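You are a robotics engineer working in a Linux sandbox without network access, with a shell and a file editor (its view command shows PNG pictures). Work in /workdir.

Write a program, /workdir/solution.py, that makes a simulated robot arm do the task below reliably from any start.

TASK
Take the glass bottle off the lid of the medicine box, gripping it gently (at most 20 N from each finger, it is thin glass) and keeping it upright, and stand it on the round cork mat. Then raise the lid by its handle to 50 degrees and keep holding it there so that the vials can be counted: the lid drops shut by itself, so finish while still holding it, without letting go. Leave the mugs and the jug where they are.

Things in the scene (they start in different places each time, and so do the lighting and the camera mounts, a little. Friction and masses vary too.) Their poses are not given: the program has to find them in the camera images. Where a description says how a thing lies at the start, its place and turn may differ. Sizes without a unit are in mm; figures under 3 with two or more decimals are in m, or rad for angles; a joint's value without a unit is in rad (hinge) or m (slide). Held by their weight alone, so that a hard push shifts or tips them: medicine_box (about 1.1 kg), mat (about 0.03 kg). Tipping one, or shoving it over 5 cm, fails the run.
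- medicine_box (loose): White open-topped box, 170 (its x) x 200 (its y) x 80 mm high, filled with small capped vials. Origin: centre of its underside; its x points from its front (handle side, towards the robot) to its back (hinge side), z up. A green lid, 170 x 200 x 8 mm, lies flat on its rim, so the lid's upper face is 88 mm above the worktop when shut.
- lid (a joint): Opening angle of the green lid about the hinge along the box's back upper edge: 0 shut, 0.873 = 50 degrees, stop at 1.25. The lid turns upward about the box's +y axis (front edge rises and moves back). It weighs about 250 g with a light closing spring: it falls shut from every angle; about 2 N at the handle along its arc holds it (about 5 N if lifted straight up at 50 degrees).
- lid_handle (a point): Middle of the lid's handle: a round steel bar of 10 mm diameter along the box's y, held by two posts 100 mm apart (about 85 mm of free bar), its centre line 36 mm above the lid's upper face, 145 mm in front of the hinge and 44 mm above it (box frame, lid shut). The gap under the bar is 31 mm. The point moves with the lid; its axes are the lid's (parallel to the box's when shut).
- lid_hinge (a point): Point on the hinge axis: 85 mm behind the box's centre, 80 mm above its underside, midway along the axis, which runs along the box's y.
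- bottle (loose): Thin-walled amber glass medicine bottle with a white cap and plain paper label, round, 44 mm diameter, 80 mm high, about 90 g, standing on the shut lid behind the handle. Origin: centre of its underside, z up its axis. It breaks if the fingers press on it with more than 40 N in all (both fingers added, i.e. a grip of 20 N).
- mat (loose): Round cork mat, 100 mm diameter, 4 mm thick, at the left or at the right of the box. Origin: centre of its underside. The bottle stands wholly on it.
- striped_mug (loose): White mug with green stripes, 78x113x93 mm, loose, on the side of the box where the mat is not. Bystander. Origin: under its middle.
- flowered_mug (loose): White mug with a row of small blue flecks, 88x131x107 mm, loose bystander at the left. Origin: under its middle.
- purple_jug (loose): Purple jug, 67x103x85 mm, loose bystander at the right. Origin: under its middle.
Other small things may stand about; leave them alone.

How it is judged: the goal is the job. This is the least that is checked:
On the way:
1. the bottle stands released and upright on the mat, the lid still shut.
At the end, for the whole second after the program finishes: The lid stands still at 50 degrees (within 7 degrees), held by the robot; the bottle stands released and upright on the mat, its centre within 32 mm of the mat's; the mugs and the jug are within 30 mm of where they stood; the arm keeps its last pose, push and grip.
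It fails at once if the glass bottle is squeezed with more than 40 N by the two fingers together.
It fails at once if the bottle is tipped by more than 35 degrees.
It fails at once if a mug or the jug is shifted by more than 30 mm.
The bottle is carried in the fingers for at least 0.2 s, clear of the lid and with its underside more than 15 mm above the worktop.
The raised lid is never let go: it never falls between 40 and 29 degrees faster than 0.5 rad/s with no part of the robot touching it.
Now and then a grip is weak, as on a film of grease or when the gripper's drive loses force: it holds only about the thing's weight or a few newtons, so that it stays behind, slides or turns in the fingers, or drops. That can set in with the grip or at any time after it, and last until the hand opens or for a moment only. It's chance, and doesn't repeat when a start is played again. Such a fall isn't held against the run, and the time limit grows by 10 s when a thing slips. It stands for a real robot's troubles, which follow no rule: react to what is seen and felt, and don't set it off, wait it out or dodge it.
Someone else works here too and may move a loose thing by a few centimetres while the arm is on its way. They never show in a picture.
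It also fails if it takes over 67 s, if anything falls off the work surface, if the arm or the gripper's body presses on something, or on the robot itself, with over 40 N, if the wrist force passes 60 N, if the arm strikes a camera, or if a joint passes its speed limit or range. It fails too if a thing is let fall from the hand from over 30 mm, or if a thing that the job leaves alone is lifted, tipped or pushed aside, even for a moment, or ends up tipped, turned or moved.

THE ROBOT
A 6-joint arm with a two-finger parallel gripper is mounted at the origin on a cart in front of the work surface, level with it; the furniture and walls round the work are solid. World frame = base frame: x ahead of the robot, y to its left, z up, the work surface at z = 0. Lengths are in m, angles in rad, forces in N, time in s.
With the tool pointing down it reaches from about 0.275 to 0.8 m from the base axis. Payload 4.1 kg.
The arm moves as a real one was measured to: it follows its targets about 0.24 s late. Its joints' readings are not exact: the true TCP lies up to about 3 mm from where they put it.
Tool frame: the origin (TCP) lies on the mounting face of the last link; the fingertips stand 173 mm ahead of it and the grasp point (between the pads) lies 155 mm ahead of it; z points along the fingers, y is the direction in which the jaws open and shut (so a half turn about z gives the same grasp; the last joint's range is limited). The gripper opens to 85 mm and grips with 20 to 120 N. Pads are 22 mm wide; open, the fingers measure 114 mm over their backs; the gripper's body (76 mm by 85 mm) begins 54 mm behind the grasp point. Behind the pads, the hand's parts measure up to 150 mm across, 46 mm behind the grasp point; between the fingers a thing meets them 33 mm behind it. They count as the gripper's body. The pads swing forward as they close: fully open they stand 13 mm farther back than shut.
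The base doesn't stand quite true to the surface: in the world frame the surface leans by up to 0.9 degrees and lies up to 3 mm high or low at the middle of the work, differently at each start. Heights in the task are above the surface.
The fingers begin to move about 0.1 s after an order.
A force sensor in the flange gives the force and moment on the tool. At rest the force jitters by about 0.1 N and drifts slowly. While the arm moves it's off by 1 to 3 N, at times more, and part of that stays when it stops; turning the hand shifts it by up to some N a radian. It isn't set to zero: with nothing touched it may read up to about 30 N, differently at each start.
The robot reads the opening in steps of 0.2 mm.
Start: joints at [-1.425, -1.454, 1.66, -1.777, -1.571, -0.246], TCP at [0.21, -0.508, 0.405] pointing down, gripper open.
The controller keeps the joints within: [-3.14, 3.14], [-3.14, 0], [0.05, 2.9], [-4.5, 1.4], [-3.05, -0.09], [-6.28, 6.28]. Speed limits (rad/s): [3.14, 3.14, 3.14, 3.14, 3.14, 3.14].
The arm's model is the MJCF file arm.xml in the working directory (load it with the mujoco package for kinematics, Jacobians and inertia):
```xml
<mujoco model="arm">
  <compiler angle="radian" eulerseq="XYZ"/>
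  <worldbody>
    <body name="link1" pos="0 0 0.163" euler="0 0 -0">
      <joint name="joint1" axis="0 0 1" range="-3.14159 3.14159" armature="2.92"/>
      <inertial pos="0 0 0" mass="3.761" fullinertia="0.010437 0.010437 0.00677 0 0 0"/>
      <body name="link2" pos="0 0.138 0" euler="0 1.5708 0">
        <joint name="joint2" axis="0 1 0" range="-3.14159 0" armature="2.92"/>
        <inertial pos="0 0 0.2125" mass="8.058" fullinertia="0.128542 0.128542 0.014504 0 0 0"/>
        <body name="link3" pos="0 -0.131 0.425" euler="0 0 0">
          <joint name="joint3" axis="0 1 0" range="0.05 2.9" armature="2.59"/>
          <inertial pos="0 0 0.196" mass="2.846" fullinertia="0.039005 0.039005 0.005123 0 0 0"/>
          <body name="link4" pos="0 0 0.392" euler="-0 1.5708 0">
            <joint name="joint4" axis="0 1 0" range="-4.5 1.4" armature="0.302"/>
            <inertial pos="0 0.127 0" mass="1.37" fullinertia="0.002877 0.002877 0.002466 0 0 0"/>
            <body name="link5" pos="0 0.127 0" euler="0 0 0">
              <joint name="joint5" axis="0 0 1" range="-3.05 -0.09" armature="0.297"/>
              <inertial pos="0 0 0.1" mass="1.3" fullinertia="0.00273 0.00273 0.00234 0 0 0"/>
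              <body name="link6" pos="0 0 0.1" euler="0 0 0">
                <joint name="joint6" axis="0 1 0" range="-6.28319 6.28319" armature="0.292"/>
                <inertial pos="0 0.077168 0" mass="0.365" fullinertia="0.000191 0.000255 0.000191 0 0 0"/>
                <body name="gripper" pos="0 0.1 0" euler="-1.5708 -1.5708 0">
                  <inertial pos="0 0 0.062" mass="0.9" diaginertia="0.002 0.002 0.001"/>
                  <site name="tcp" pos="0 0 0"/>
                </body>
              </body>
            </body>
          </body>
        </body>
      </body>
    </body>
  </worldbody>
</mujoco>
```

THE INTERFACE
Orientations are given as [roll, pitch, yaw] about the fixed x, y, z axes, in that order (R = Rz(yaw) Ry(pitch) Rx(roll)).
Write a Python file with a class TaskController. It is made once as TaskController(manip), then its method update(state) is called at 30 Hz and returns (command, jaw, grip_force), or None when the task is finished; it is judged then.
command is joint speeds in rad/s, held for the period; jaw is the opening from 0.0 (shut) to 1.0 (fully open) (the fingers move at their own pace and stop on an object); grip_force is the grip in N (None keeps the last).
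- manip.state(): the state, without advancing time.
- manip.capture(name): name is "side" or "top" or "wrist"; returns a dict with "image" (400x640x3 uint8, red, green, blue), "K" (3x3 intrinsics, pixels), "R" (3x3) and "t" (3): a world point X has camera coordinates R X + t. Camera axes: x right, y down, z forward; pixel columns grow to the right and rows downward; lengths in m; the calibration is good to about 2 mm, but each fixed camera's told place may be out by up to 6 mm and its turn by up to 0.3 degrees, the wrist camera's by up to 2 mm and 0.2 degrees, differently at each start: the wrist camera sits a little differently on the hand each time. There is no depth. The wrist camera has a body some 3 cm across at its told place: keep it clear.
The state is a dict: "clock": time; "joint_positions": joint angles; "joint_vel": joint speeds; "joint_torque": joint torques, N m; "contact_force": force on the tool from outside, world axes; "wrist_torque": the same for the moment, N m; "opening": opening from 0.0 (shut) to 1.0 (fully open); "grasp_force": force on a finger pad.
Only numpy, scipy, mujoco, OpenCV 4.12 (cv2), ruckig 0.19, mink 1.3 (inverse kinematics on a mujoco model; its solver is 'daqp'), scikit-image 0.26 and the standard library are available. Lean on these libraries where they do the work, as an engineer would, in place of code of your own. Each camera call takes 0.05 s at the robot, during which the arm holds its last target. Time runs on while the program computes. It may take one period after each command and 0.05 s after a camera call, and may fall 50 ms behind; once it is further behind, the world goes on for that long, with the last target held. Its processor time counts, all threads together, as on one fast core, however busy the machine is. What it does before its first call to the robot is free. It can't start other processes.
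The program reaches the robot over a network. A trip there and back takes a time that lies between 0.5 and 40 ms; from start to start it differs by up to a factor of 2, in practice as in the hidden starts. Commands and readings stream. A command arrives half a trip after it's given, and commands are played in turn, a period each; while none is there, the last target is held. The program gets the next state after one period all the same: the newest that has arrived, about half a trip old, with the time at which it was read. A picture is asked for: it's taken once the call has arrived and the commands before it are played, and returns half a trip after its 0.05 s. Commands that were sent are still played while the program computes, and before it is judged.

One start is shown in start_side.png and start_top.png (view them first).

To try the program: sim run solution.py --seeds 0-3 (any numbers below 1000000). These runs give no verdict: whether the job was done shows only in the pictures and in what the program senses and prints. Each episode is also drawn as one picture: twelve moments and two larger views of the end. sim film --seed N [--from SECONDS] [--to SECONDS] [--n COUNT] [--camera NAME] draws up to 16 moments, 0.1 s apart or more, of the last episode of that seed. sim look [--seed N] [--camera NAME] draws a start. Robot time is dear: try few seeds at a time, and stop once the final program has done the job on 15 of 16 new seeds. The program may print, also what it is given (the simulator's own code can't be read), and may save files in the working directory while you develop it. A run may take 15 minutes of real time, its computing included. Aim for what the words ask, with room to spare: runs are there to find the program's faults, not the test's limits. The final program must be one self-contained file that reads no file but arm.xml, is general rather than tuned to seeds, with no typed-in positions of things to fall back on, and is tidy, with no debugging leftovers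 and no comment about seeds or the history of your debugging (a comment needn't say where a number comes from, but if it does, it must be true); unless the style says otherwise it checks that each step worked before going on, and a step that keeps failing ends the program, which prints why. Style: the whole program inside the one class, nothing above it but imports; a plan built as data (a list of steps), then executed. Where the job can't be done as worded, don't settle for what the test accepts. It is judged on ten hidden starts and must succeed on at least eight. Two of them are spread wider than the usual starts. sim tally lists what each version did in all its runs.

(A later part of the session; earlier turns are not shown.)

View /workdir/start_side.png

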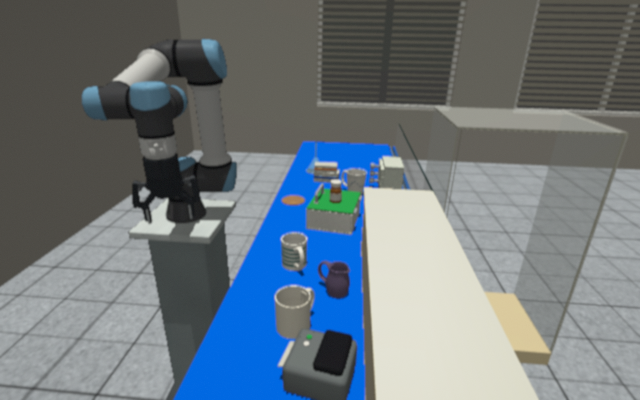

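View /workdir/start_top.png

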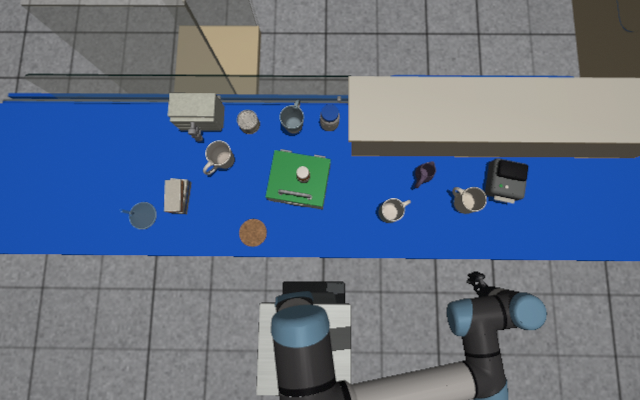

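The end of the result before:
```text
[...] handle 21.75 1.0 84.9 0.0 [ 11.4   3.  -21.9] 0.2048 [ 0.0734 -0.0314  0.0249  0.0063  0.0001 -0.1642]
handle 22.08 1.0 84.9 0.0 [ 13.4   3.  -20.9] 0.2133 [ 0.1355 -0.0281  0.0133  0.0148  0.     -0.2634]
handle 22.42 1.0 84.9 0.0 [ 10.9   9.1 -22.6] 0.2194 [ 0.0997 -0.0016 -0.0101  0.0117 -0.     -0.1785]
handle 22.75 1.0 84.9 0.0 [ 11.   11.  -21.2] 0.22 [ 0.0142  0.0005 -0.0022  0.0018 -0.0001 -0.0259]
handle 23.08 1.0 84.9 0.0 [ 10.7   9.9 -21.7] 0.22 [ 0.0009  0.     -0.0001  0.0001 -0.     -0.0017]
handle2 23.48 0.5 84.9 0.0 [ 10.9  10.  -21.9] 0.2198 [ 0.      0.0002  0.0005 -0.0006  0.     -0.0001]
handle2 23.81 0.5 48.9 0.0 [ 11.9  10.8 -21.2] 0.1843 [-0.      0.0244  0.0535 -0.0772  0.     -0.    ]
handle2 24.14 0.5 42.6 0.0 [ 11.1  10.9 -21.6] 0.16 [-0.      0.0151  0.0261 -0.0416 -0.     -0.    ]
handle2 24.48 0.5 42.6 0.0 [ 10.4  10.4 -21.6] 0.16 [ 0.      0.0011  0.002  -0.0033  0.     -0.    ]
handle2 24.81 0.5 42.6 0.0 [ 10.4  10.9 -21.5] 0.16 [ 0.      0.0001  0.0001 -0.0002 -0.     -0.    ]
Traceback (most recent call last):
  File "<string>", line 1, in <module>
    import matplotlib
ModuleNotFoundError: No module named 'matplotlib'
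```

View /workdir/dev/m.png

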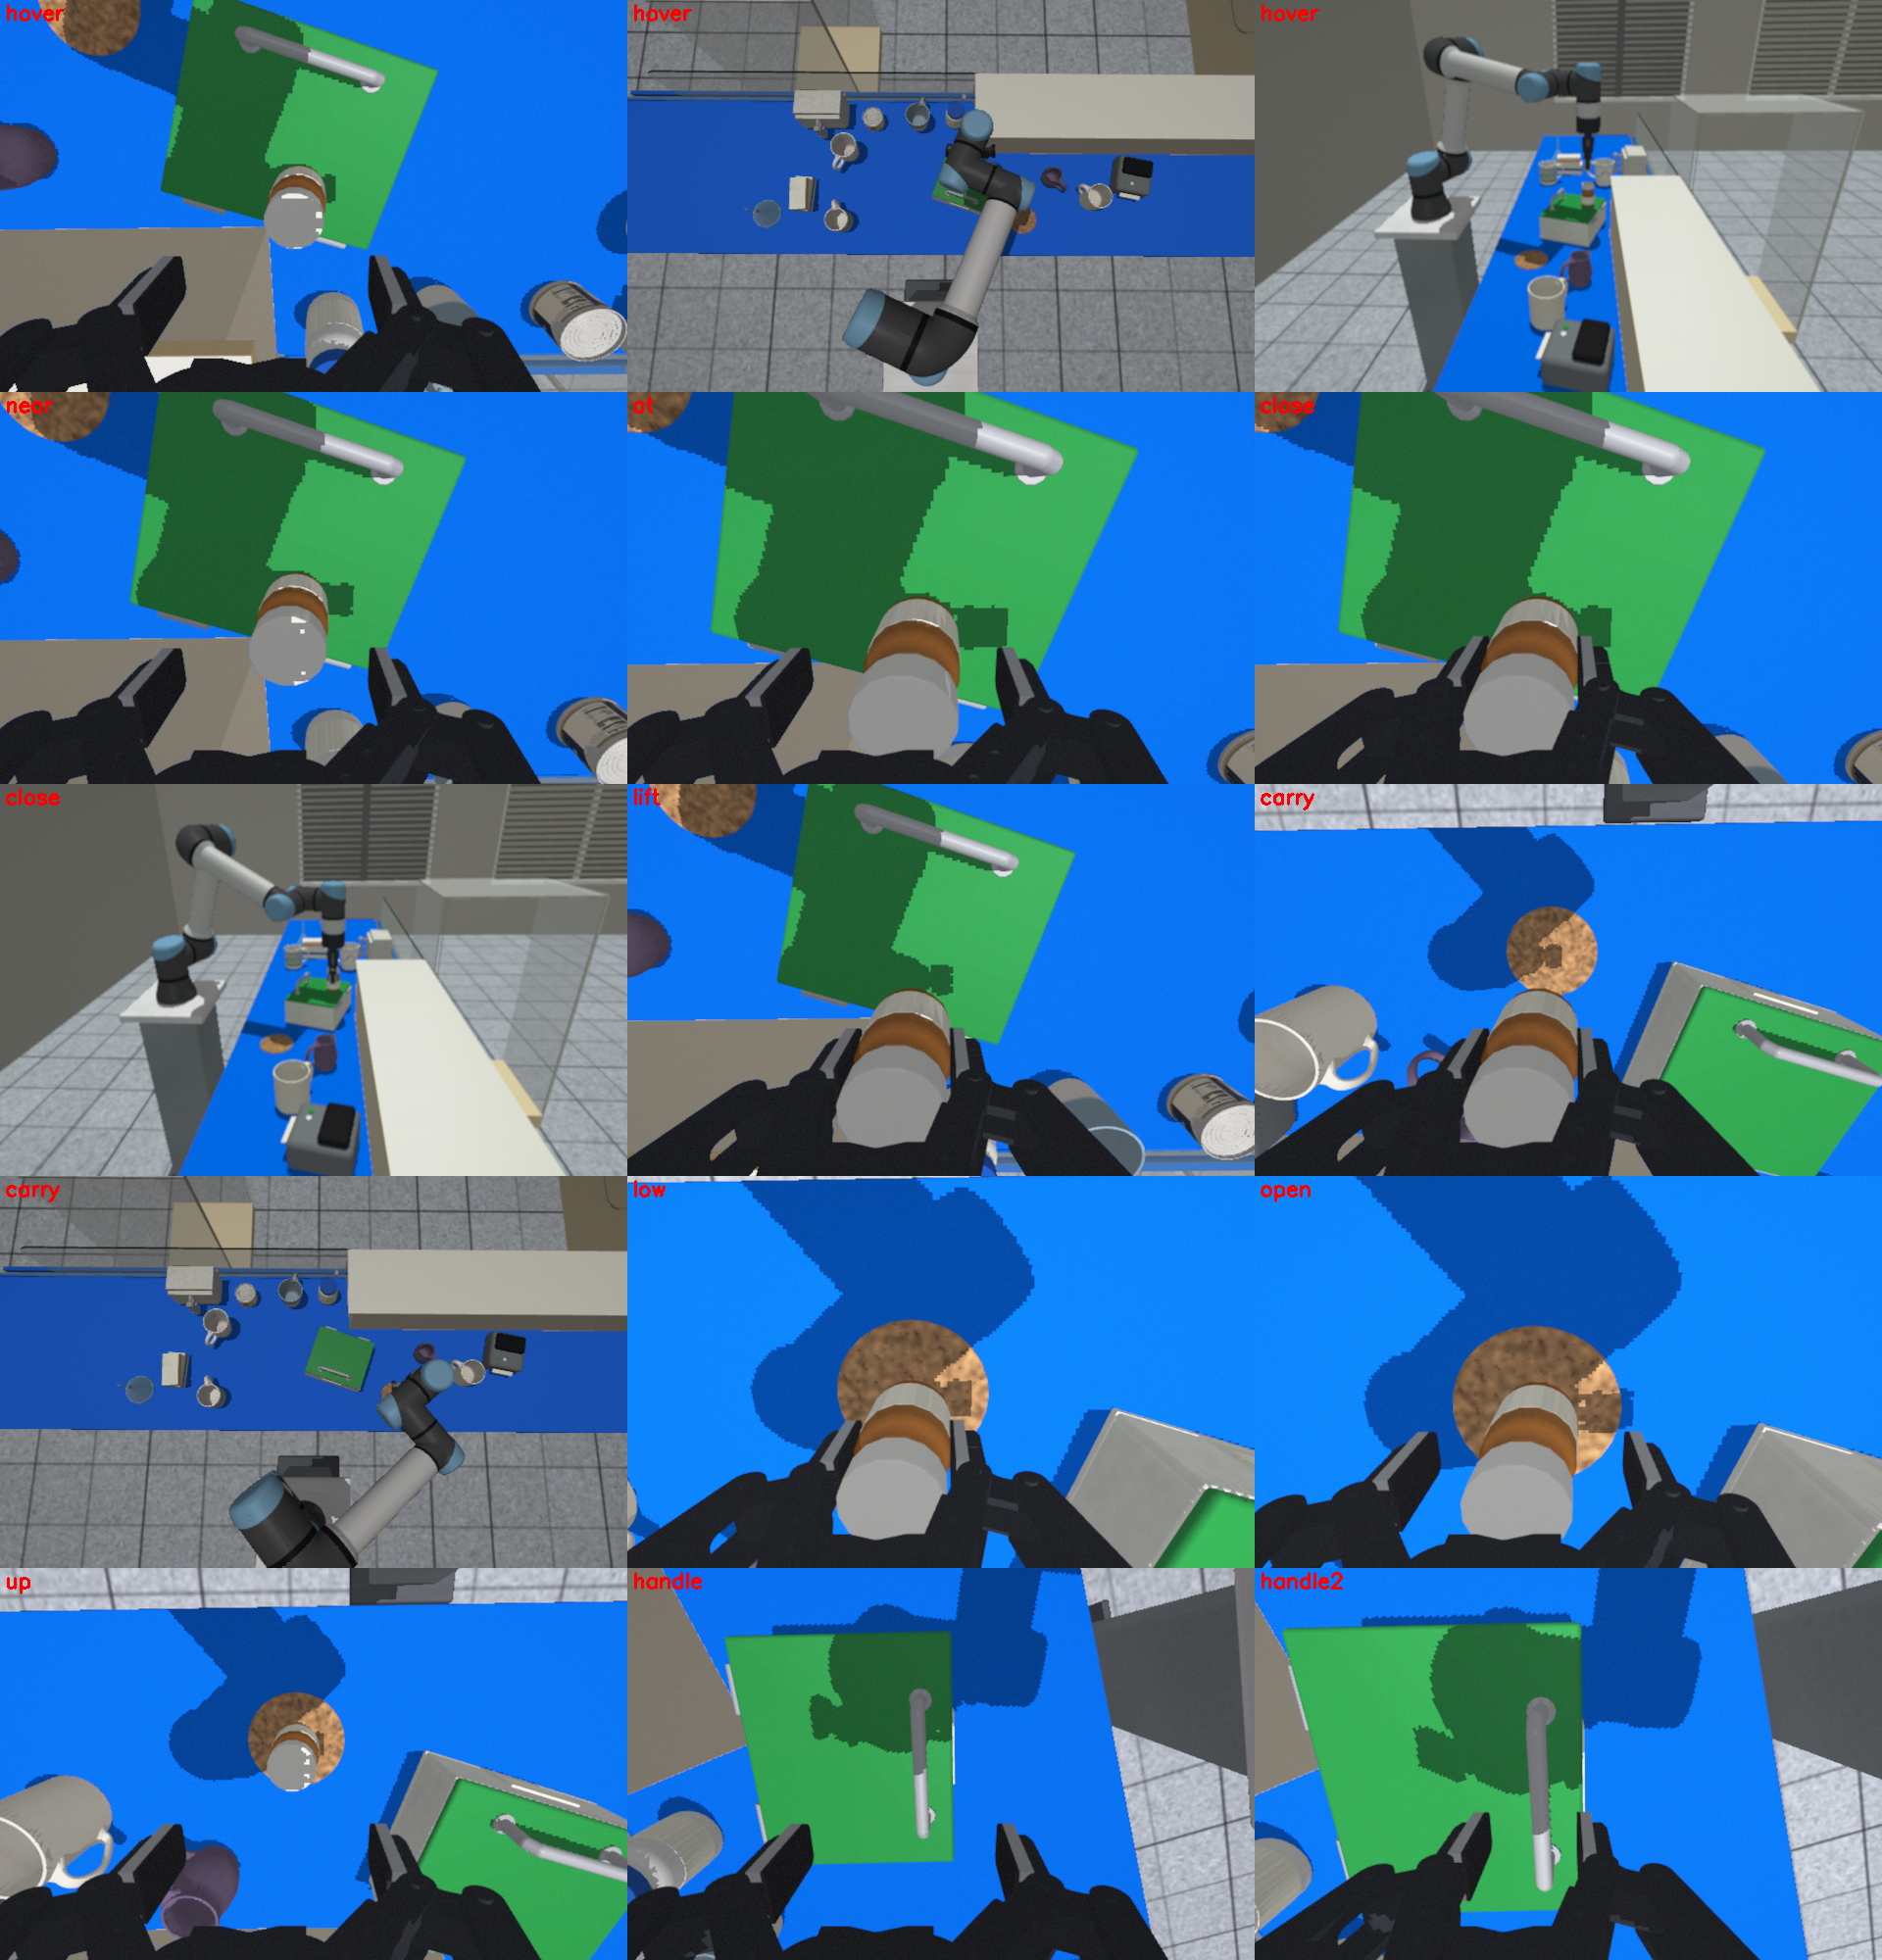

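```bash
cd /workdir; python -c "
import cv2,numpy as np,pickle
log,pics=pickle.load(open('dev/p2_0.pkl','rb'))
P={p[0]:p[2] for p in pics if p[1]=='wrist'}
def crop(n,x,y,w,f): return cv2.resize(P[n]['image'][y:y+w,x:x+w,::-1],(600,600),interpolation=cv2.INTER_NEAREST)
side=[p for p in pics if p[1]=='side'][0][2]['image']
cv2.imwrite('dev/m.png',np.hstack([crop('near',230,170,150,4),crop('up',240,110,120,5),cv2.resize(side[170:230,310:370,::-1],(600,600),interpolation=cv2.INTER_CUBIC)]))
h=cv2.cvtColor(P['at']['image'],cv2.COLOR_RGB2HSV)
for r in range(204,300,3): print(r,h[r,292],end=' | ')
h=cv2.cvtColor(P['carry']['image'],cv2.COLOR_RGB2HSV)
print(np.percentile(h[140:200,275:330].reshape(-1,3),[0,1,50,99,100],axis=0))
h=cv2.cvtColor(P['up']['image'],cv2.COLOR_RGB2HSV)
print(h[150:185,300])
"
```

View /workdir/dev/m.png

```text
204 [ 68 170 174] | 207 [ 67 170  93] | 210 [ 17 187  75] | 213 [ 24  17 148] | 216 [ 33  16 143] | 219 [ 30  16 148] | 222 [ 30  16 148] | 225 [ 27  19 150] | 228 [ 33  17 147] | 231 [ 28  17 192] | 234 [ 15 165  93] | 237 [ 14 162  93] | 240 [ 14 160  94] | 243 [ 15 174 104] | 246 [ 14 171 115] | 249 [ 14 175 124] | 252 [ 14 182 126] | 255 [ 13 168 123] | 258 [ 14 163 117] | 261 [ 13 165 111] | 264 [ 14 166 106] | 267 [ 13  24 128] | 270 [ 30   2 133] | 273 [ 45   4 135] | 276 [ 60   2 134] | 279 [ 60   2 132] | 282 [  0   2 135] | 285 [ 60   4 137] | 288 [ 75   4 135] | 291 [ 75   7 151] | 294 [ 60   3 148] | 297 [ 60   2 145] | [[ 12. 105.  86.]
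 [ 13. 109.  92.]
 [ 14. 118. 159.]
 [ 16. 123. 226.]
 [ 17. 128. 234.]]
[[ 13 115 115]
 [ 14 116 110]
 [ 15 124 111]
 [ 14 118 108]
 [ 15 120 108]
 [ 14 120 113]
 [ 13 111 119]
 [ 14 122 115]
 [ 14 137 104]
 [ 16  49 126]
 [ 23  21 145]
 [ 30  11 145]
 [ 27  16 147]
 [ 27  17 146]
 [ 30  16 146]
 [ 19  30 144]
 [ 14  74 117]
 [ 16 161  95]
 [ 14 164 101]
 [ 14 168 112]
 [ 14 169 121]
 [ 14 174 126]
 [ 14 175 125]
 [ 13 169 121]
 [ 13 171 116]
 [ 14  73 122]
 [ 13  17 132]
 [  0   0 134]
 [ 30   4 135]
 [ 30   2 133]
 [ 60   4 144]
 [ 30   2 149]
 [ 75   3 148]
 [ 60   3 148]
 [ 45   4 145]]
```

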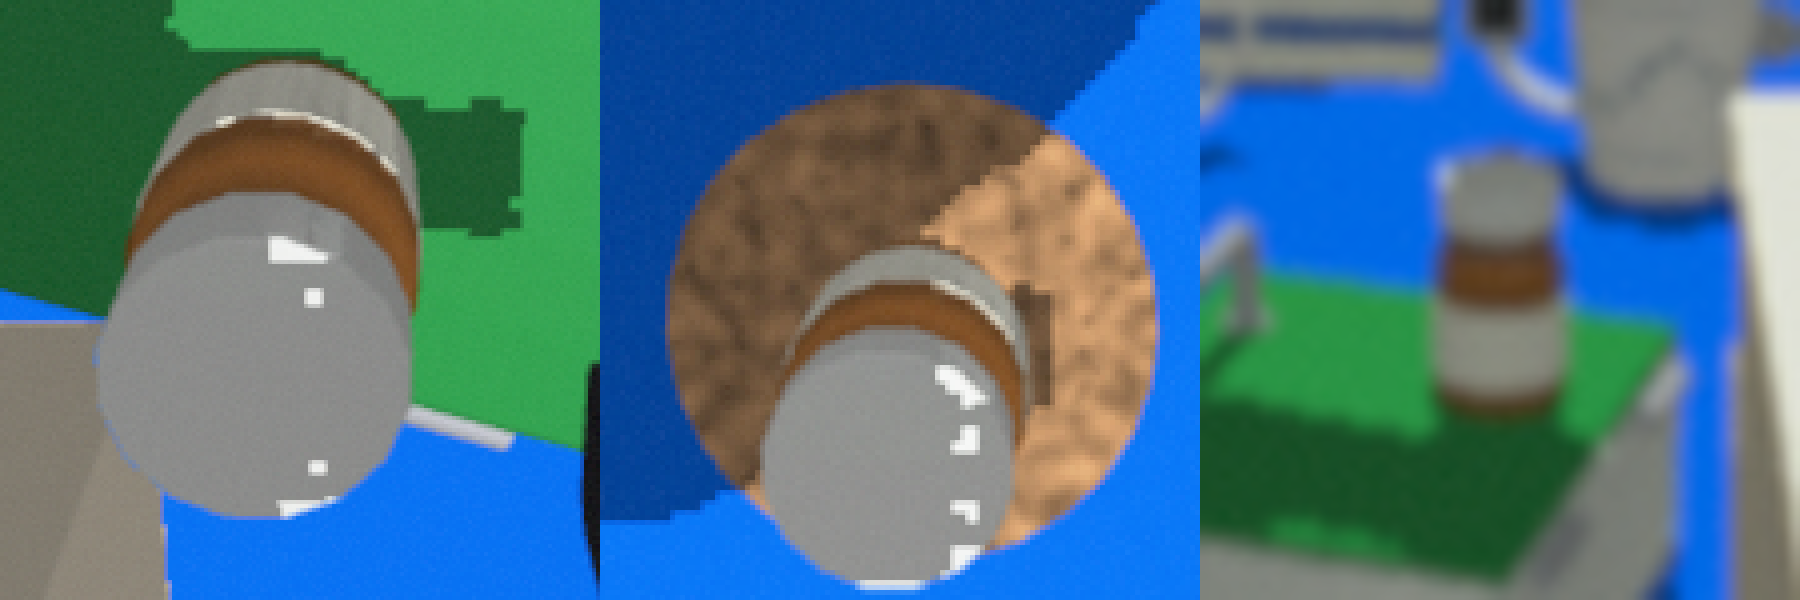

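```bash
cd /workdir; cat > dev/vis.py <<'E'
import cv2,numpy as np,pickle
from scipy.optimize import least_squares
np.set_printoptions(precision=4,suppress=True,linewidth=200)
log,pics=pickle.load(open('dev/p2_0.pkl','rb'))
P={p[0]:p[2] for p in pics if p[1]=='wrist'}
def proj(c,X): u=(X@c['R'].T+c['t'])@c['K'].T;return u[:,:2]/u[:,2:]
def blob(m):
    n,l,s,_=cv2.connectedComponentsWithStats(m);return (l==1+np.argmax(s[1:,4])).astype('u1')
def gap(poly,pts):
    h=poly[cv2.convexHull(poly.astype('f4'),returnPoints=False)[:,0]]
    e=np.roll(h,-1,0)-h;n=np.c_[e[:,1],-e[:,0]]/np.linalg.norm(e,axis=1)[:,None]
    return (pts@n.T-(n*h).sum(1)).max(1)
def outl(m):
    p=max(cv2.findContours(m,0,1)[0],key=len)[:,0].astype(float)
    p=p[gap(p,p)>-1.2];return p[(p>0).all(1)&(p<[639,399]).all(1)]
A=np.linspace(0,2*np.pi,40,endpoint=False)
def ring(c,r,z): return c+np.c_[r*np.cos(A),r*np.sin(A),z+0*A]
def lid(p):
    X=np.array([[a,b,c] for a in(-.085,.085) for b in(-.1,.1) for c in (.08,.088)]);c,s=np.cos(p[3]),np.sin(p[3])
    return X@np.array([[c,s,0],[-s,c,0],[0,0,1]])+p[:3]
hs={n:cv2.cvtColor(c['image'],cv2.COLOR_RGB2HSV) for n,c in P.items()}
for n in ('hover','near','at','lift','handle','handle2'):
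    p=outl(blob(cv2.inRange(hs[n],(45,90,30),(85,255,255))))
    r=least_squares(lambda x:gap(proj(P[n],lid(x)),p)+.5,[.563,-.121,0,-.32],loss='cauchy');print(n,r.x,len(p),np.percentile(abs(r.fun),[50,80,95]))
for n in ('carry','low','open','up'):
    m=blob(cv2.inRange(hs[n],(5,70,40),(25,145,255)));p=outl(m)
    bl=cv2.dilate(cv2.inRange(hs[n],(95,120,40),(125,255,255)),np.ones((5,5)));p=p[bl[p[:,1].astype(int),p[:,0].astype(int)]>0]
    r=least_squares(lambda x:gap(proj(P[n],np.r_[ring(x,.05,0),ring(x,.05,.004)]),p)+.5,[.438,-.322,0],loss='cauchy');print(n,r.x,len(p),np.percentile(abs(r.fun),[50,80,95]))
pts={n:outl(blob(cv2.inRange(hs[n],(5,145,40),(22,255,255)))) for n in ('hover','near','at','up','open')}
def band(x,z0=.042,r=.022,z1=.058): return np.r_[ring(x,r,z0),ring(x,r,z1)]
for n in pts:
    r=least_squares(lambda x:gap(proj(P[n],band(x)),pts[n])+.5,[.607,-.119,.088] if n not in('up','open') else [.438,-.322,0],loss='cauchy');print(n,r.x,len(pts[n]),np.percentile(abs(r.fun),[50,80,95]))
r=least_squares(lambda x:np.concatenate([gap(proj(P[n],band(np.r_[x[:2],0],*x[2:])),pts[n])+.5 for n in ('hover','near','at')]),[.607,-.119,.13,.022,.146],loss='cauchy');print(r.x,np.percentile(abs(r.fun),[50,80,95]))
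out=[]
for n in ('near','at'):
    im=cv2.resize(P[n]['image'][:,:,::-1],None,fx=4,fy=4,interpolation=0)
    for q in pts[n]: cv2.circle(im,(q*4+2).astype(int),1,(0,255,255),-1)
    b=np.r_[r.x[:2],0]
    for q in proj(P[n],np.r_[band(b,*r.x[2:]),ring(b,.022,.087),ring(b,.02,.167)]): cv2.circle(im,(q*4+2).astype(int),2,(0,0,255),-1)
    out.append(im[700:1550,800:1500])
cv2.imwrite('dev/m.png',np.hstack(out))
E
python dev/vis.py
```

View /workdir/dev/m.png

```text
hover [ 0.5645 -0.1219  0.0004 -0.3035] 726 [0.2435 0.4069 0.5595]
near [ 0.5644 -0.1218  0.001  -0.3035] 758 [0.2481 0.4484 0.6399]
at [ 0.5644 -0.1217  0.0016 -0.3034] 798 [0.2836 0.5311 0.835 ]
lift [ 0.5645 -0.1219  0.0007 -0.3035] 704 [0.2417 0.4205 0.586 ]
handle [ 0.564  -0.1178  0.0021 -0.3043] 798 [0.2862 0.4721 0.6929]
handle2 [ 0.5639 -0.1178  0.0026 -0.3054] 872 [0.2797 0.5678 0.9559]
carry [ 0.4422 -0.3252 -0.0042] 219 [0.227  0.4081 0.6154]
low [ 0.4417 -0.3249 -0.0004] 283 [0.2779 0.5145 0.8121]
open [ 0.4416 -0.3248 -0.0001] 374 [0.2821 0.5319 0.8003]
up [ 0.4421 -0.3253 -0.0036] 230 [0.2577 0.4316 0.6345]
hover [ 0.6141 -0.116   0.0816] 88 [0.3141 0.5434 0.7485]
near [ 0.6139 -0.1159  0.0832] 114 [0.299  0.5227 0.8518]
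at [ 0.6139 -0.1158  0.0841] 153 [0.3604 0.7793 1.2263]
up [ 0.4466 -0.3251 -0.0107] 77 [0.2151 0.3415 0.6664]
open [ 0.4449 -0.3243 -0.001 ] 163 [0.2954 0.6406 1.0077]
[ 0.6129 -0.1157  0.1282  0.0219  0.1385] [0.3051 0.561  0.9058]
```

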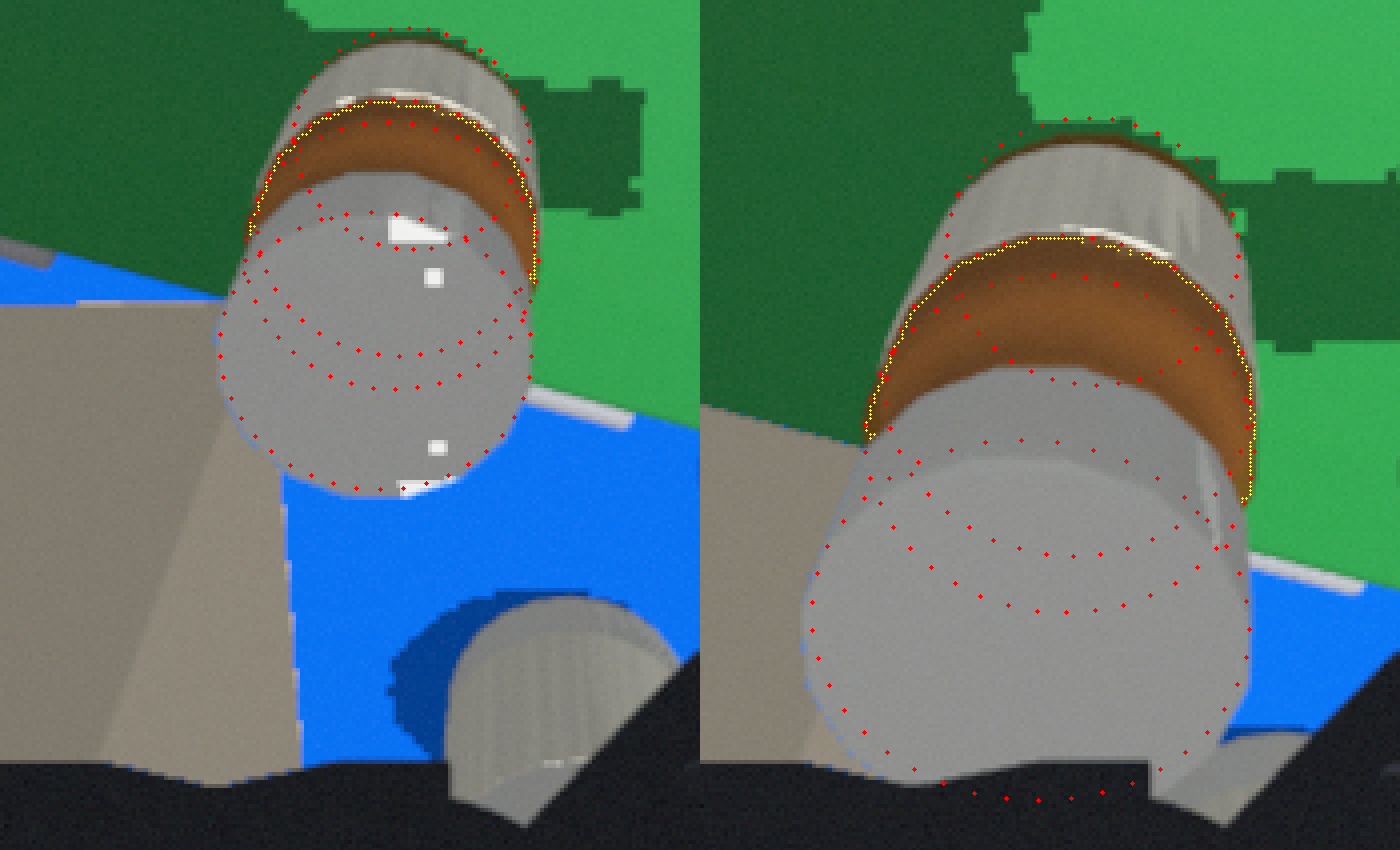

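```bash
cd /workdir; cat > solution.py <<'E'
import cv2
import mink
import mujoco
import numpy as np
import ruckig
from scipy.optimize import least_squares
from scipy.spatial import cKDTree
from scipy.spatial.transform import Rotation


class TaskController:
    """Stands the glass bottle on the cork mat, then holds the box's lid at 50 degrees.

    A hand pose is [x, y, z, yaw, tilt] of the grasp point. The yaw is the heading of the
    side that carries the wrist camera; the tilt is about the jaws' axis, 0 for straight down.
    A box pose is [x, y, z, yaw, lid angle]. Steps are generators of joint speeds.
    """

    class StepFailed(Exception):
        """A step's check did not pass."""

    DT = 1 / 30
    MAX_FAILURES = 4

    # Hand
    GRASP_REACH = 0.155
    JAW_SPAN = 0.085
    MIN_GRIP = 20.0
    GLASS_GRIP = 11.0
    HAND_HALF_WIDTH = 0.075
    HOME_YAW = -np.pi               # wrist camera on the robot's side, away from the furniture
    VIEW_HEIGHT = 0.235

    # Things
    LID_TOP = 0.088
    HINGE = np.array([0.085, 0.0, 0.080])
    HANDLE = np.array([-0.145, 0.0, 0.044])     # from the hinge, lid shut
    LID_GOAL = np.radians(50)
    MAT_RADIUS, MAT_TOP = 0.050, 0.004
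    BOTTLE_RADIUS, BOTTLE_HEIGHT = 0.022, 0.080
    BAND = (0.041, 0.052)           # heights of the bare glass between label and shoulder
    GRIP_HEIGHT = 0.054             # grasp point above the bottle's underside

    # Colours, as OpenCV HSV ranges
    GREEN = ((45, 90, 30), (85, 255, 255))
    BLUE = ((95, 120, 30), (125, 255, 255))
    CORK = ((5, 70, 40), (25, 145, 255))
    AMBER = ((5, 146, 40), (22, 255, 255))

    def __init__(self, manip):
        self.manip = manip
        self.state = manip.state()
        model = mujoco.MjModel.from_xml_path("arm.xml")
        self.target = mink.Configuration(model, np.array(self.state["joint_positions"]))
        self.actual = mink.Configuration(model)
        self.tcp_task = mink.FrameTask("tcp", "site", position_cost=1.0, orientation_cost=0.3)
        self.pose = np.zeros(5)
        self.pose = self._measured_pose()
        self.gap = self.JAW_SPAN
        self.camera_bias = 0.0      # the wrist camera's error along the jaws' axis
        self.box = self.mat = self.bottle = self.clutter = self.held = None

        # (name, action, step to go back to if the action's check fails)
        self.plan = [
            ("survey", self._survey, "survey"),
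            ("find bottle", self._find_bottle, "find bottle"),
            ("grip bottle", self._grip_bottle, "find bottle"),
            ("lift bottle", self._lift_bottle, "find bottle"),
            ("carry bottle", self._carry_bottle, "find bottle"),
            ("stand bottle", self._stand_bottle, "find bottle"),
            ("check bottle", self._check_bottle, "find bottle"),
            ("find handle", self._find_handle, "find handle"),
            ("grip handle", self._grip_handle, "find handle"),
            ("raise lid", self._raise_lid, "find handle"),
        ]
        self.runner = self._execute()

    def update(self, state):
        self.state = state
        speeds = next(self.runner, None)
        if speeds is None:
            return None
        return speeds, self.gap / self.JAW_SPAN, self.MIN_GRIP

    def _execute(self):
        names = [name for name, _, _ in self.plan]
        failures = dict.fromkeys(names, 0)
        index = 0
        while index < len(self.plan):
            name, action, retry_from = self.plan[index]
            try:
                yield from action()
                index += 1
            except self.StepFailed as why:
                failures[name] += 1
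                print(f"{self.state['clock']:.1f} s: '{name}' failed: {why}")
                if failures[name] >= self.MAX_FAILURES:
                    print(f"Giving up: '{name}' keeps failing.")
                    return
                index = names.index(retry_from)
        print(f"Done: bottle on the mat, lid held at {np.degrees(self.box[4]):.1f} degrees.")

    def _require(self, condition, why):
        if not condition:
            raise self.StepFailed(why)

    # ------------------------------------------------------------------ steps

    def _survey(self):
        """Rough places of box and mat, and a map of everything else, from the top camera."""
        yield from self._wait(self.DT)
        view = self._capture("top")
        blue = cv2.inRange(view["hsv"], *self.BLUE)
        worktop = self._filled_hull(self._largest(blue, "the worktop"))
        lid = self._largest(cv2.inRange(view["hsv"], *self.GREEN) & worktop, "the lid")
        on_lid = self._on_plane(view, self._pixels(lid), self.LID_TOP)[:, :2]
        centre, size, degrees = cv2.minAreaRect(on_lid.astype(np.float32))
        yaw = np.radians(degrees + (90 if size[0] > size[1] else 0))
        self.box = np.array([*centre, 0.0, (yaw + np.pi / 2) % np.pi - np.pi / 2, 0.0])
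        self._require(np.allclose(sorted(size), (0.17, 0.20), atol=0.02), "the lid has the wrong size")

        warm = cv2.inRange(view["hsv"], self.CORK[0], self.AMBER[1]) & worktop
        mat, self.mat = self._round_patch(view, warm)
        known = cv2.dilate(mat | self._filled_hull(lid), np.ones((5, 5)))
        others = cv2.morphologyEx(worktop & ~blue & ~known, cv2.MORPH_OPEN, np.ones((5, 5)))
        self.clutter = self._on_plane(view, self._pixels(others), self.LID_TOP)[:, :2]
        self.bottle = self._box_point(self.box, [0.03, 0.0, self.LID_TOP])

    def _find_bottle(self):
        yield from self._withdraw()
        yield from self._move([*self.bottle[:2], self.VIEW_HEIGHT, self.HOME_YAW, 0.0], 0.35)
        view = yield from self._look()
        self.bottle = self._see_bottle(view)

    def _grip_bottle(self):
        yaw = self._free_yaw(self.bottle)
        for _ in range(4):
            aim = self.bottle
            yield from self._move([*aim[:2], aim[2] + self.BOTTLE_HEIGHT + 0.025, yaw, 0.0], 0.2)
            self.bottle = self._see_bottle((yield from self._look()))
            if np.linalg.norm(self.bottle - aim) < 0.005:
                break
        else:
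            raise self.StepFailed("the bottle does not stay in place")
        aim = self.bottle
        yield from self._approach([*aim[:2], aim[2] + self.GRIP_HEIGHT, yaw, 0.0])
        self.bottle = self._see_bottle((yield from self._look()))
        self._require(np.linalg.norm(self.bottle - aim) < 0.006, "the bottle is not between the fingers")
        yield from self._squeeze_gently()

        view = yield from self._look()
        seen = self._fit_band(view, self.bottle, [1, 1, 0])
        held = self._hand_rotation(self.pose).T @ (seen - self._measured_pose()[:3])
        self.camera_bias = np.clip(self.camera_bias + held[1], -0.004, 0.004)
        self.held = held * [1, 0, 1]

    def _lift_bottle(self):
        start = self.pose.copy()
        yield from self._move(start + [0, 0, 0.012, 0, 0], 0.08)
        slid = self._slide((yield from self._look()))
        if slid > 0.004 or self._grip_lost():
            yield from self._approach(self.pose - [0, 0, max(0.011 - slid, 0.0), 0, 0])
            raise self.StepFailed("the bottle stayed behind")

    def _carry_bottle(self):
        height = self.box[2] + self.HINGE[2] + self.HANDLE[2] + 0.022 + self.held[2]
        yaw = self._free_yaw(self.mat)
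        yield from self._carry([*self.pose[:2], height, *self.pose[3:]], 0.15)
        yield from self._carry([*self.mat[:2], height, yaw, 0.0], 0.22)
        view = yield from self._look()
        self.mat = self._see_mat(view)
        self.held[2] += self._slide(view)

    def _stand_bottle(self):
        yaw = self._free_yaw(self.mat)
        yield from self._carry([*self._over_mat(yaw, 0.0)[:2], self.pose[2], yaw, 0.0], 0.15)
        for _ in range(4):
            aim = self.mat
            yield from self._carry(self._over_mat(yaw, 0.010), 0.15)
            view = yield from self._look()
            self.mat = self._see_mat(view)
            self.held[2] += self._slide(view)
            if np.linalg.norm((self.mat - aim)[:2]) < 0.005:
                break
        else:
            raise self.StepFailed("the mat does not stay in place")
        touched = yield from self._touch_down(self._over_mat(yaw, -0.008))
        self.bottle = self.mat + [0, 0, self.MAT_TOP]
        self._require(touched, "the bottle did not meet the mat")

    def _check_bottle(self):
        yield from self._let_go()
        yield from self._move(self.pose + [0, 0, 0.075, 0, 0], 0.15)
        view = yield from self._look()
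        self.mat = self._see_mat(view)
        self.bottle = self._see_bottle(view)
        off = np.linalg.norm((self.bottle - self.mat)[:2])
        self._require(off < 0.018, f"the bottle stands {off * 1000:.0f} mm off the mat's centre")

    def _find_handle(self):
        yield from self._withdraw()
        self.box[4] = 0.0
        self.gap = 0.045
        for _ in range(4):
            aim = self._handle_pose(0.0)
            yield from self._move(aim + [0, 0, 0.075, 0, 0], 0.3)
            self.box = self._see_box((yield from self._look()))
            if np.linalg.norm((self._handle_pose(0.0) - aim)[:2]) < 0.010:
                return
        raise self.StepFailed("the box does not stay in place")

    def _grip_handle(self):
        for lift in (0.030, 0.0):
            aim = self._handle_pose(0.0)
            yield from self._approach(aim + [0, 0, lift, 0, 0])
            self.box = self._see_box((yield from self._look()))
            self._require(np.linalg.norm((self._handle_pose(0.0) - aim)[:3]) < 0.006, "the box has moved")
        self.gap = 0.016
        yield from self._wait(0.4)
        while self.gap > 0.0:
            self.gap = max(self.gap - 0.03 * self.DT, 0.0)
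            yield np.zeros(6)
        yield from self._wait(0.2)
        self._require(self._holds_handle(), "the handle is not in the fingers")

    def _raise_lid(self):
        angle, goal = 0.0, self.LID_GOAL
        for _ in range(3):
            for (angle,) in self._profile([angle], [goal], [0.35], [0.8]):
                yield self._track(self._handle_pose(angle))
                self._require(self._holds_handle(), "the handle slipped out")
            view = yield from self._look()
            error = self._see_box(view, lid_angle=angle)[4] - self.LID_GOAL
            if abs(error) < np.radians(2):
                break
            goal = angle - np.clip(error, -0.12, 0.12)
        yield from self._wait(0.3)
        self._require(self._holds_handle(), "the handle slipped out")
        self._require(abs(error) < np.radians(4), "the lid does not follow the hand")
        self.box[4] = self.LID_GOAL + error

    # ------------------------------------------------------------------ hand

    def _opening(self):
        return self.state["opening"] * self.JAW_SPAN

    def _grip_lost(self):
        return self.state["grasp_force"] < 1.0

    def _holds_handle(self):
        return 0.006 < self._opening() < 0.016

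    def _squeeze_gently(self):
        """The weakest grip on offer is the glass's limit, so the force is set by the jaws' gap."""
        self.gap = 2 * self.BOTTLE_RADIUS + 0.008
        yield from self._wait(0.3)
        while self.gap > 2 * self.BOTTLE_RADIUS + 0.001:
            self.gap -= 0.02 * self.DT
            yield np.zeros(6)
        while self.state["grasp_force"] < 1.5:
            self._require(self.gap > 2 * self.BOTTLE_RADIUS - 0.004, "nothing is between the fingers")
            self.gap -= 0.0012 * self.DT
            yield np.zeros(6)
        for _ in range(8):
            yield from self._wait(0.25)
            error = self.GLASS_GRIP - self.state["grasp_force"]
            if abs(error) < 2.0:
                return
            self.gap -= error * 2e-5
        raise self.StepFailed("the grip does not reach its force")

    def _let_go(self):
        if self.gap < self.JAW_SPAN:
            self.gap = self.JAW_SPAN
            yield from self._wait(0.4)

    def _withdraw(self):
        """Opens the hand and takes it straight up, clear of everything on the worktop."""
        yield from self._let_go()
        if self.pose[2] < 0.2:
            yield from self._move([*self.pose[:2], 0.2, *self.pose[3:]], 0.25)

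    def _free_yaw(self, place):
        """The heading that leaves the hand the most room at a place."""
        if place[2] > self.LID_TOP / 2:
            box = np.linspace([-0.06, -0.06, 0], [-0.06, 0.06, 0], 13)
        else:
            box = np.mgrid[-0.085:0.085:18j, -0.1:0.1:21j, 0:1].reshape(3, -1).T
        obstacles = cKDTree(np.vstack([self.clutter, self._box_point(self.box, box)[:, :2]]))
        across = np.linspace(-self.HAND_HALF_WIDTH, self.HAND_HALF_WIDTH, 11)[:, None]

        def merit(yaw):
            room = obstacles.query(place[:2] + across * [-np.sin(yaw), np.cos(yaw)])[0].min()
            return min(room, 0.045) - 0.005 * abs(yaw - self.HOME_YAW)

        return max(self.HOME_YAW + np.radians(np.arange(-90, 91, 10)), key=merit)

    def _over_mat(self, yaw, clearance):
        pose = np.array([*self.mat[:2], self.mat[2] + self.MAT_TOP + clearance, yaw, 0.0])
        pose[:3] -= self._hand_rotation(pose) @ self.held
        return pose

    def _handle_pose(self, angle):
        handle = self.HINGE + Rotation.from_euler("y", angle).apply(self.HANDLE)
        return np.array([*self._box_point(self.box, handle), self.box[3] - np.pi / 2, 0.0])

    # ------------------------------------------------------------------ motion

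    @staticmethod
    def _hand_rotation(pose):
        return Rotation.from_euler("ZXY", [pose[3], np.pi, pose[4]]).as_matrix()

    def _measured_pose(self):
        self.actual.update(np.array(self.state["joint_positions"]))
        tcp = self.actual.get_transform_frame_to_world("tcp", "site")
        axes = tcp.rotation().as_matrix()
        turn = np.arctan2(axes[0, 1], -axes[1, 1]) - self.pose[3]
        yaw = self.pose[3] + (turn + np.pi) % (2 * np.pi) - np.pi
        return np.array([*(tcp.translation() + self.GRASP_REACH * axes[:, 2]), yaw, np.arcsin(axes[2, 0])])

    def _track(self, pose):
        """The joint speeds that take the arm's target to a pose in one period."""
        axes = self._hand_rotation(pose)
        tcp = pose[:3] - self.GRASP_REACH * axes[:, 2]
        self.tcp_task.set_target(mink.SE3.from_rotation_and_translation(mink.SO3.from_matrix(axes), tcp))
        before = self.target.q
        for _ in range(2):
            step = mink.solve_ik(self.target, [self.tcp_task], self.DT, "daqp", damping=1e-6)
            self.target.integrate_inplace(step, self.DT)
        self.pose = np.array(pose)
        return (self.target.q - before) / self.DT

    def _profile(self, start, goal, speed, acceleration):
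        """A jerk-limited straight line, one point per period."""
        order = ruckig.InputParameter(len(start))
        order.current_position, order.target_position = list(start), list(goal)
        order.max_velocity, order.max_acceleration = speed, acceleration
        order.max_jerk = [8 * a for a in acceleration]
        order.synchronization = ruckig.Synchronization.Phase
        path = ruckig.Trajectory(len(start))
        ruckig.Ruckig(len(start)).calculate(order, path)
        for time in np.arange(self.DT, path.duration + self.DT, self.DT):
            yield np.array(path.at_time(min(time, path.duration))[0])

    def _move(self, goal, speed, stop=lambda: False):
        """Moves in a straight line; returns True if `stop` cut the move short."""
        for pose in self._profile(self.pose, goal, [speed] * 3 + [1.6, 0.8], [0.8] * 3 + [4.0, 2.0]):
            if stop():
                return True
            yield self._track(pose)
        return False

    def _settle(self, stop=lambda: False):
        """Waits for the arm to catch up with its target; returns True if `stop` came first."""
        for _ in range(30):
            if stop():
                return True
            if np.abs(self.target.q - self.state["joint_positions"]).max() < 0.001:
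                break
            yield np.zeros(6)
        return False

    def _wait(self, seconds):
        for _ in range(round(seconds / self.DT)):
            yield np.zeros(6)

    def _guarded(self, goal, speed, limit):
        """Moves down until something pushes back, then takes the lagging arm's target back."""
        yield from self._settle()
        rest = self.state["contact_force"][2]

        def pushed():
            return self.state["contact_force"][2] - rest > limit

        touched = (yield from self._move(goal, speed, pushed)) or (yield from self._settle(pushed))
        if touched:
            for pose in np.linspace(self.pose, [*self._measured_pose()[:3], *self.pose[3:]], 3)[1:]:
                yield self._track(pose)
        return touched

    def _approach(self, goal):
        self._require(not (yield from self._guarded(goal, 0.06, 7.0)), "the hand met something on its way")

    def _touch_down(self, lowest):
        touched = yield from self._guarded(lowest, 0.007, 2.5)
        yield from self._wait(0.3)
        return touched

    def _carry(self, goal, speed):
        if (yield from self._move(goal, speed, self._grip_lost)):
            self.bottle = self._measured_pose()[:3]
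            raise self.StepFailed("the bottle slipped out")

    # ------------------------------------------------------------------ vision

    def _capture(self, name):
        view = dict(self.manip.capture(name))
        view["hsv"] = cv2.cvtColor(view["image"], cv2.COLOR_RGB2HSV)
        if name == "wrist":
            view["t"] = view["t"] + view["R"] @ self._hand_rotation(self.pose)[:, 1] * self.camera_bias
        return view

    def _look(self):
        yield from self._settle()
        return self._capture("wrist")

    def _see_box(self, view, lid_angle=None):
        """The box's pose with its lid shut or, given a guess of it, the lid's angle as well."""
        edge = self._outline(self._largest(cv2.inRange(view["hsv"], *self.GREEN), "the lid"))
        corners = np.mgrid[-0.17:0:2j, -0.1:0.1:2j, 0:0.008:2j].reshape(3, -1).T

        def shape(box):
            return self._box_point(box, self.HINGE + Rotation.from_euler("y", box[4]).apply(corners))

        if lid_angle is None:
            return self._fit(view, edge, shape, [*self.box[:4], 0.0], [1, 1, 1, 1, 0], "the lid")
        return self._fit(view, edge, shape, [*self.box[:4], lid_angle], [1, 1, 1, 1, 1], "the lid")

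    def _see_mat(self, view):
        cork = self._largest(cv2.inRange(view["hsv"], *self.CORK), "the mat")
        edge = self._outline(cork, cv2.inRange(view["hsv"], *self.BLUE))
        return self._fit(view, edge, lambda mat: self._cylinder(mat, self.MAT_RADIUS, (0, self.MAT_TOP)),
                         self.mat, [1, 1, 1], "the mat")

    def _see_bottle(self, view):
        """The upright bottle's underside, on whichever of lid, mat and worktop it stands."""
        band = self._pixels(self._band(view)).mean(axis=0, keepdims=True)
        guess = self._on_plane(view, band, self.bottle[2] + self.BAND[1])[0] - [0, 0, self.BAND[1]]
        rough = self._fit_band(view, guess, [1, 1, 1])
        if rough[2] > self.LID_TOP / 2:
            self.box = self._see_box(view)
            rough[2] = self.box[2] + self.LID_TOP
        else:
            on_mat = np.linalg.norm((rough - self.mat)[:2]) < self.MAT_RADIUS
            rough[2] = self.mat[2] + self.MAT_TOP * on_mat
        return self._fit_band(view, rough, [1, 1, 0])

    def _slide(self, view):
        """How far the bottle has slid down in the fingers."""
        pose = self._measured_pose()
        self.bottle = pose[:3] + self._hand_rotation(pose) @ self.held
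        return self.bottle[2] - self._fit_band(view, self.bottle, [0, 0, 1])[2]

    def _band(self, view):
        amber = cv2.morphologyEx(cv2.inRange(view["hsv"], *self.AMBER), cv2.MORPH_OPEN, np.ones((2, 2)), anchor=(0, 0))
        amber = cv2.inRange(view["hsv"], *self.AMBER)
        return self._largest(amber, "the bottle")

    def _fit_band(self, view, guess, free):
        return self._fit(view, self._outline(self._band(view)),
                         lambda base: self._cylinder(base, self.BOTTLE_RADIUS, self.BAND), guess, free, "the bottle")

    def _round_patch(self, view, mask):
        """The patch of a mask that is most like the mat, and its place."""
        count, labels, stats, _ = cv2.connectedComponentsWithStats(mask)
        for label in sorted(range(1, count), key=lambda i: -stats[i, cv2.CC_STAT_AREA]):
            patch = cv2.inRange(labels, label, label)
            points = self._on_plane(view, self._pixels(patch), self.MAT_TOP)[:, :2]
            centre, radius = cv2.minEnclosingCircle(points.astype(np.float32))
            if abs(radius - self.MAT_RADIUS) < 0.01:
                return patch, np.array([*centre, 0.0])
        raise self.StepFailed("the mat is not in view")

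    def _fit(self, view, edge, shape, guess, free, what):
        """Varies the free entries of `guess` until the convex shape's silhouette meets the edge pixels."""
        self._require(len(edge) > 20, f"too little of {what} is in view")
        values, free = np.array(guess, float), np.array(free, bool)

        def misfit(x):
            values[free] = x
            return self._outside(self._project(view, shape(values)), edge) + 0.5

        x = values[free]
        for scale in (8.0, 1.0):
            x = least_squares(misfit, x, loss="cauchy", f_scale=scale, x_scale=0.01, ftol=1e-4, max_nfev=25).x
        self._require(np.percentile(np.abs(misfit(x)), 65) < 1.5, f"{what} does not look as expected")
        return values

    def _largest(self, mask, what):
        count, labels, stats, _ = cv2.connectedComponentsWithStats(mask)
        areas = stats[1:, cv2.CC_STAT_AREA]
        self._require(count > 1 and areas.max() > 40, f"{what} is not in view")
        label = 1 + int(areas.argmax())
        return cv2.inRange(labels, label, label)

    def _outline(self, mask, background=None):
        """A patch's edge pixels, but for those at dents, at the picture's border or off the background."""
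        edge = max(cv2.findContours(mask, cv2.RETR_EXTERNAL, cv2.CHAIN_APPROX_NONE)[0], key=len)[:, 0]
        keep = (self._outside(edge, edge) > -1.2) & (edge > 0).all(1) & (edge + 1 < mask.shape[::-1]).all(1)
        if background is not None:
            keep &= cv2.dilate(background, np.ones((5, 5)))[edge[:, 1], edge[:, 0]] > 0
        return edge[keep]

    @staticmethod
    def _outside(points, pixels):
        """Signed distance of pixels from the convex hull of points."""
        hull = points[cv2.convexHull(points.astype(np.float32), returnPoints=False)[:, 0]]
        sides = np.roll(hull, -1, axis=0) - hull
        normals = sides[:, ::-1] * [1, -1] / np.linalg.norm(sides, axis=1, keepdims=True)
        return (pixels @ normals.T - (normals * hull).sum(axis=1)).max(axis=1)

    @staticmethod
    def _filled_hull(mask):
        return cv2.fillConvexPoly(np.zeros_like(mask), cv2.convexHull(cv2.findNonZero(mask)), 255)

    @staticmethod
    def _pixels(mask):
        return np.argwhere(mask)[:, ::-1]

    @staticmethod
    def _project(view, points):
        rays = (points @ view["R"].T + view["t"]) @ view["K"].T
        return rays[:, :2] / rays[:, 2:]

    @staticmethod
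    def _on_plane(view, pixels, height):
        eye = -view["R"].T @ view["t"]
        rays = np.c_[pixels, np.ones(len(pixels))] @ np.linalg.inv(view["K"]).T @ view["R"]
        return eye + rays * (height - eye[2]) / rays[:, 2:]

    @staticmethod
    def _cylinder(base, radius, heights):
        turn = np.linspace(0, 2 * np.pi, 40, endpoint=False)
        rim = radius * np.c_[np.cos(turn), np.sin(turn), 0 * turn]
        return np.vstack([base + rim + [0, 0, height] for height in heights])

    @staticmethod
    def _box_point(box, points):
        return box[:3] + Rotation.from_euler("z", box[3]).apply(points)
E
cat > dev/hook.py <<'E'


import pickle as _pk, os as _os, time as _tm
_Base = TaskController
class TaskController(_Base):
    def __init__(s, manip):
        s.log=[];s.pics=[];s.tag='';s.fits=[];s.marks=[]
        super().__init__(manip)
        def wrap(n,a):
            def g():
                s.tag=n;s.marks.append(f"{n.replace(' ','_')}@{s.state['clock']:.1f}")
                yield from a()
            return g
        s.plan[:]=[(p[0],wrap(p[0],p[1]),*p[2:]) for p in s.plan]
    def _capture(s,name):
        v=super()._capture(name);s.pics.append(dict(tag=s.tag,name=name,clock=s.state['clock'],pose=s.pose.copy(),fits=[],**{k:v[k] for k in('image','K','R','t')}));return v
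    def _fit(s,view,edge,shape,guess,free,what):
        try: r=super()._fit(view,edge,shape,guess,free,what)
        except Exception: s.pics[-1]['fits'].append((what,None,edge,None,None));raise
        pr=s._project(view,shape(r));s.pics[-1]['fits'].append((what,r.copy(),edge,pr,np.percentile(abs(s._outside(pr,edge)+.5),65)));return r
    def inject(s,r): return r
    def update(s,st):
        try: r=super().update(st)
        except Exception:
            import traceback;traceback.print_exc();r=None
        if r is not None: r=s.inject(r)
        s.log.append(dict(st,pose=s.pose.copy(),gap=s.gap,tag=s.tag))
        if r is None:
            t=s.pics[0];key='%d_%d'%(t['t'][0]*1e4%1e4,_tm.time()%1e5)
            g=[l['grasp_force'] for l in s.log if 'bottle' in l['tag']]
            print('LOG',key,'max glass grip %.1f'%max(g+[0]),'bias %.1f'%(s.camera_bias*1e3),'box',s.box.round(3),'mat',s.mat.round(3),'off',((s.bottle-s.mat)*1e3).round(1));print(' '.join(s.marks))
            _pk.dump((s.log,s.pics),open(f'dev/logs/{key}.pkl','wb'))
        return r
E
cat > dev/show.py <<'E'
import sys,pickle,glob,os,cv2,numpy as np
np.set_printoptions(precision=4,suppress=True,linewidth=200)
f=sorted(glob.glob(f'dev/logs/*{sys.argv[1]}*.pkl'),key=os.path.getmtime)[-1]
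log,pics=pickle.load(open(f,'rb'))
if sys.argv[2]=='p':
    a,b=(float(x) for x in sys.argv[3:5]) if len(sys.argv)>3 else (0,99)
    ims=[]
    for p in pics:
        if not a<=p['clock']<=b: continue
        im=p['image'][:,:,::-1].copy();print(p['tag'],round(p['clock'],1),p['pose'])
        for w,r,e,pr,res in p['fits']:
            print('     ',w,r,len(e),res and round(res,2))
            im[e[:,1],e[:,0]]=(0,255,255)
            if pr is not None: cv2.polylines(im,[cv2.convexHull((pr*16).astype('i4'))],True,(0,0,255),1,8,4)
        ims.append(cv2.resize(cv2.putText(im,f"{p['tag']} {p['clock']:.1f}",(5,20),0,.7,(0,0,255),2),(480,300),interpolation=cv2.INTER_AREA))
    while len(ims)%4: ims.append(ims[0]*0)
    cv2.imwrite('dev/m.png',np.vstack([np.hstack(ims[i:i+4]) for i in range(0,len(ims),4)]))
else:
    a,b,n=float(sys.argv[3]),float(sys.argv[4]),int(sys.argv[5])
    for l in [l for l in log if a<=l['clock']<=b][::n]: print(l['tag'][:12],'%.2f gap %.2f op %.1f gf %.1f'%(l['clock'],l['gap']*1e3,l['opening']*85,l['grasp_force']),l['contact_force'].round(1),(l['pose'][:3]*1e3).round(1))
E
mkdir -p dev/logs; cat > dev/go.sh <<'E'
cd /workdir; cat solution.py dev/hook.py $2 > dev/logged.py; sim run dev/logged.py --seeds $1
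E
sh dev/go.sh 0
```

```text
seed 0: ran (28.27 s)
  peaks (forces smoothed over 0.04 s; joint_speed as a share of its limit): {'wrist_N': 9.62, 'joint_speed': 0.78}
  printed:
    Done: bottle on the mat, lid held at 48.1 degrees.
    LOG 9604_21651 max glass grip 10.3 bias -0.8 box [ 0.563 -0.118  0.003 -0.306  0.839] mat [ 0.442 -0.324 -0.002] off [ 1.  -0.5  4. ]
    survey@0.0 find_bottle@0.0 grip_bottle@2.5 lift_bottle@8.1 carry_bottle@8.9 stand_bottle@11.5 check_bottle@15.2 find_handle@16.9 grip_handle@19.5 raise_lid@23.2
seed 0 drawn, picture: /workdir/pics/film_3_0.png
1 run
```

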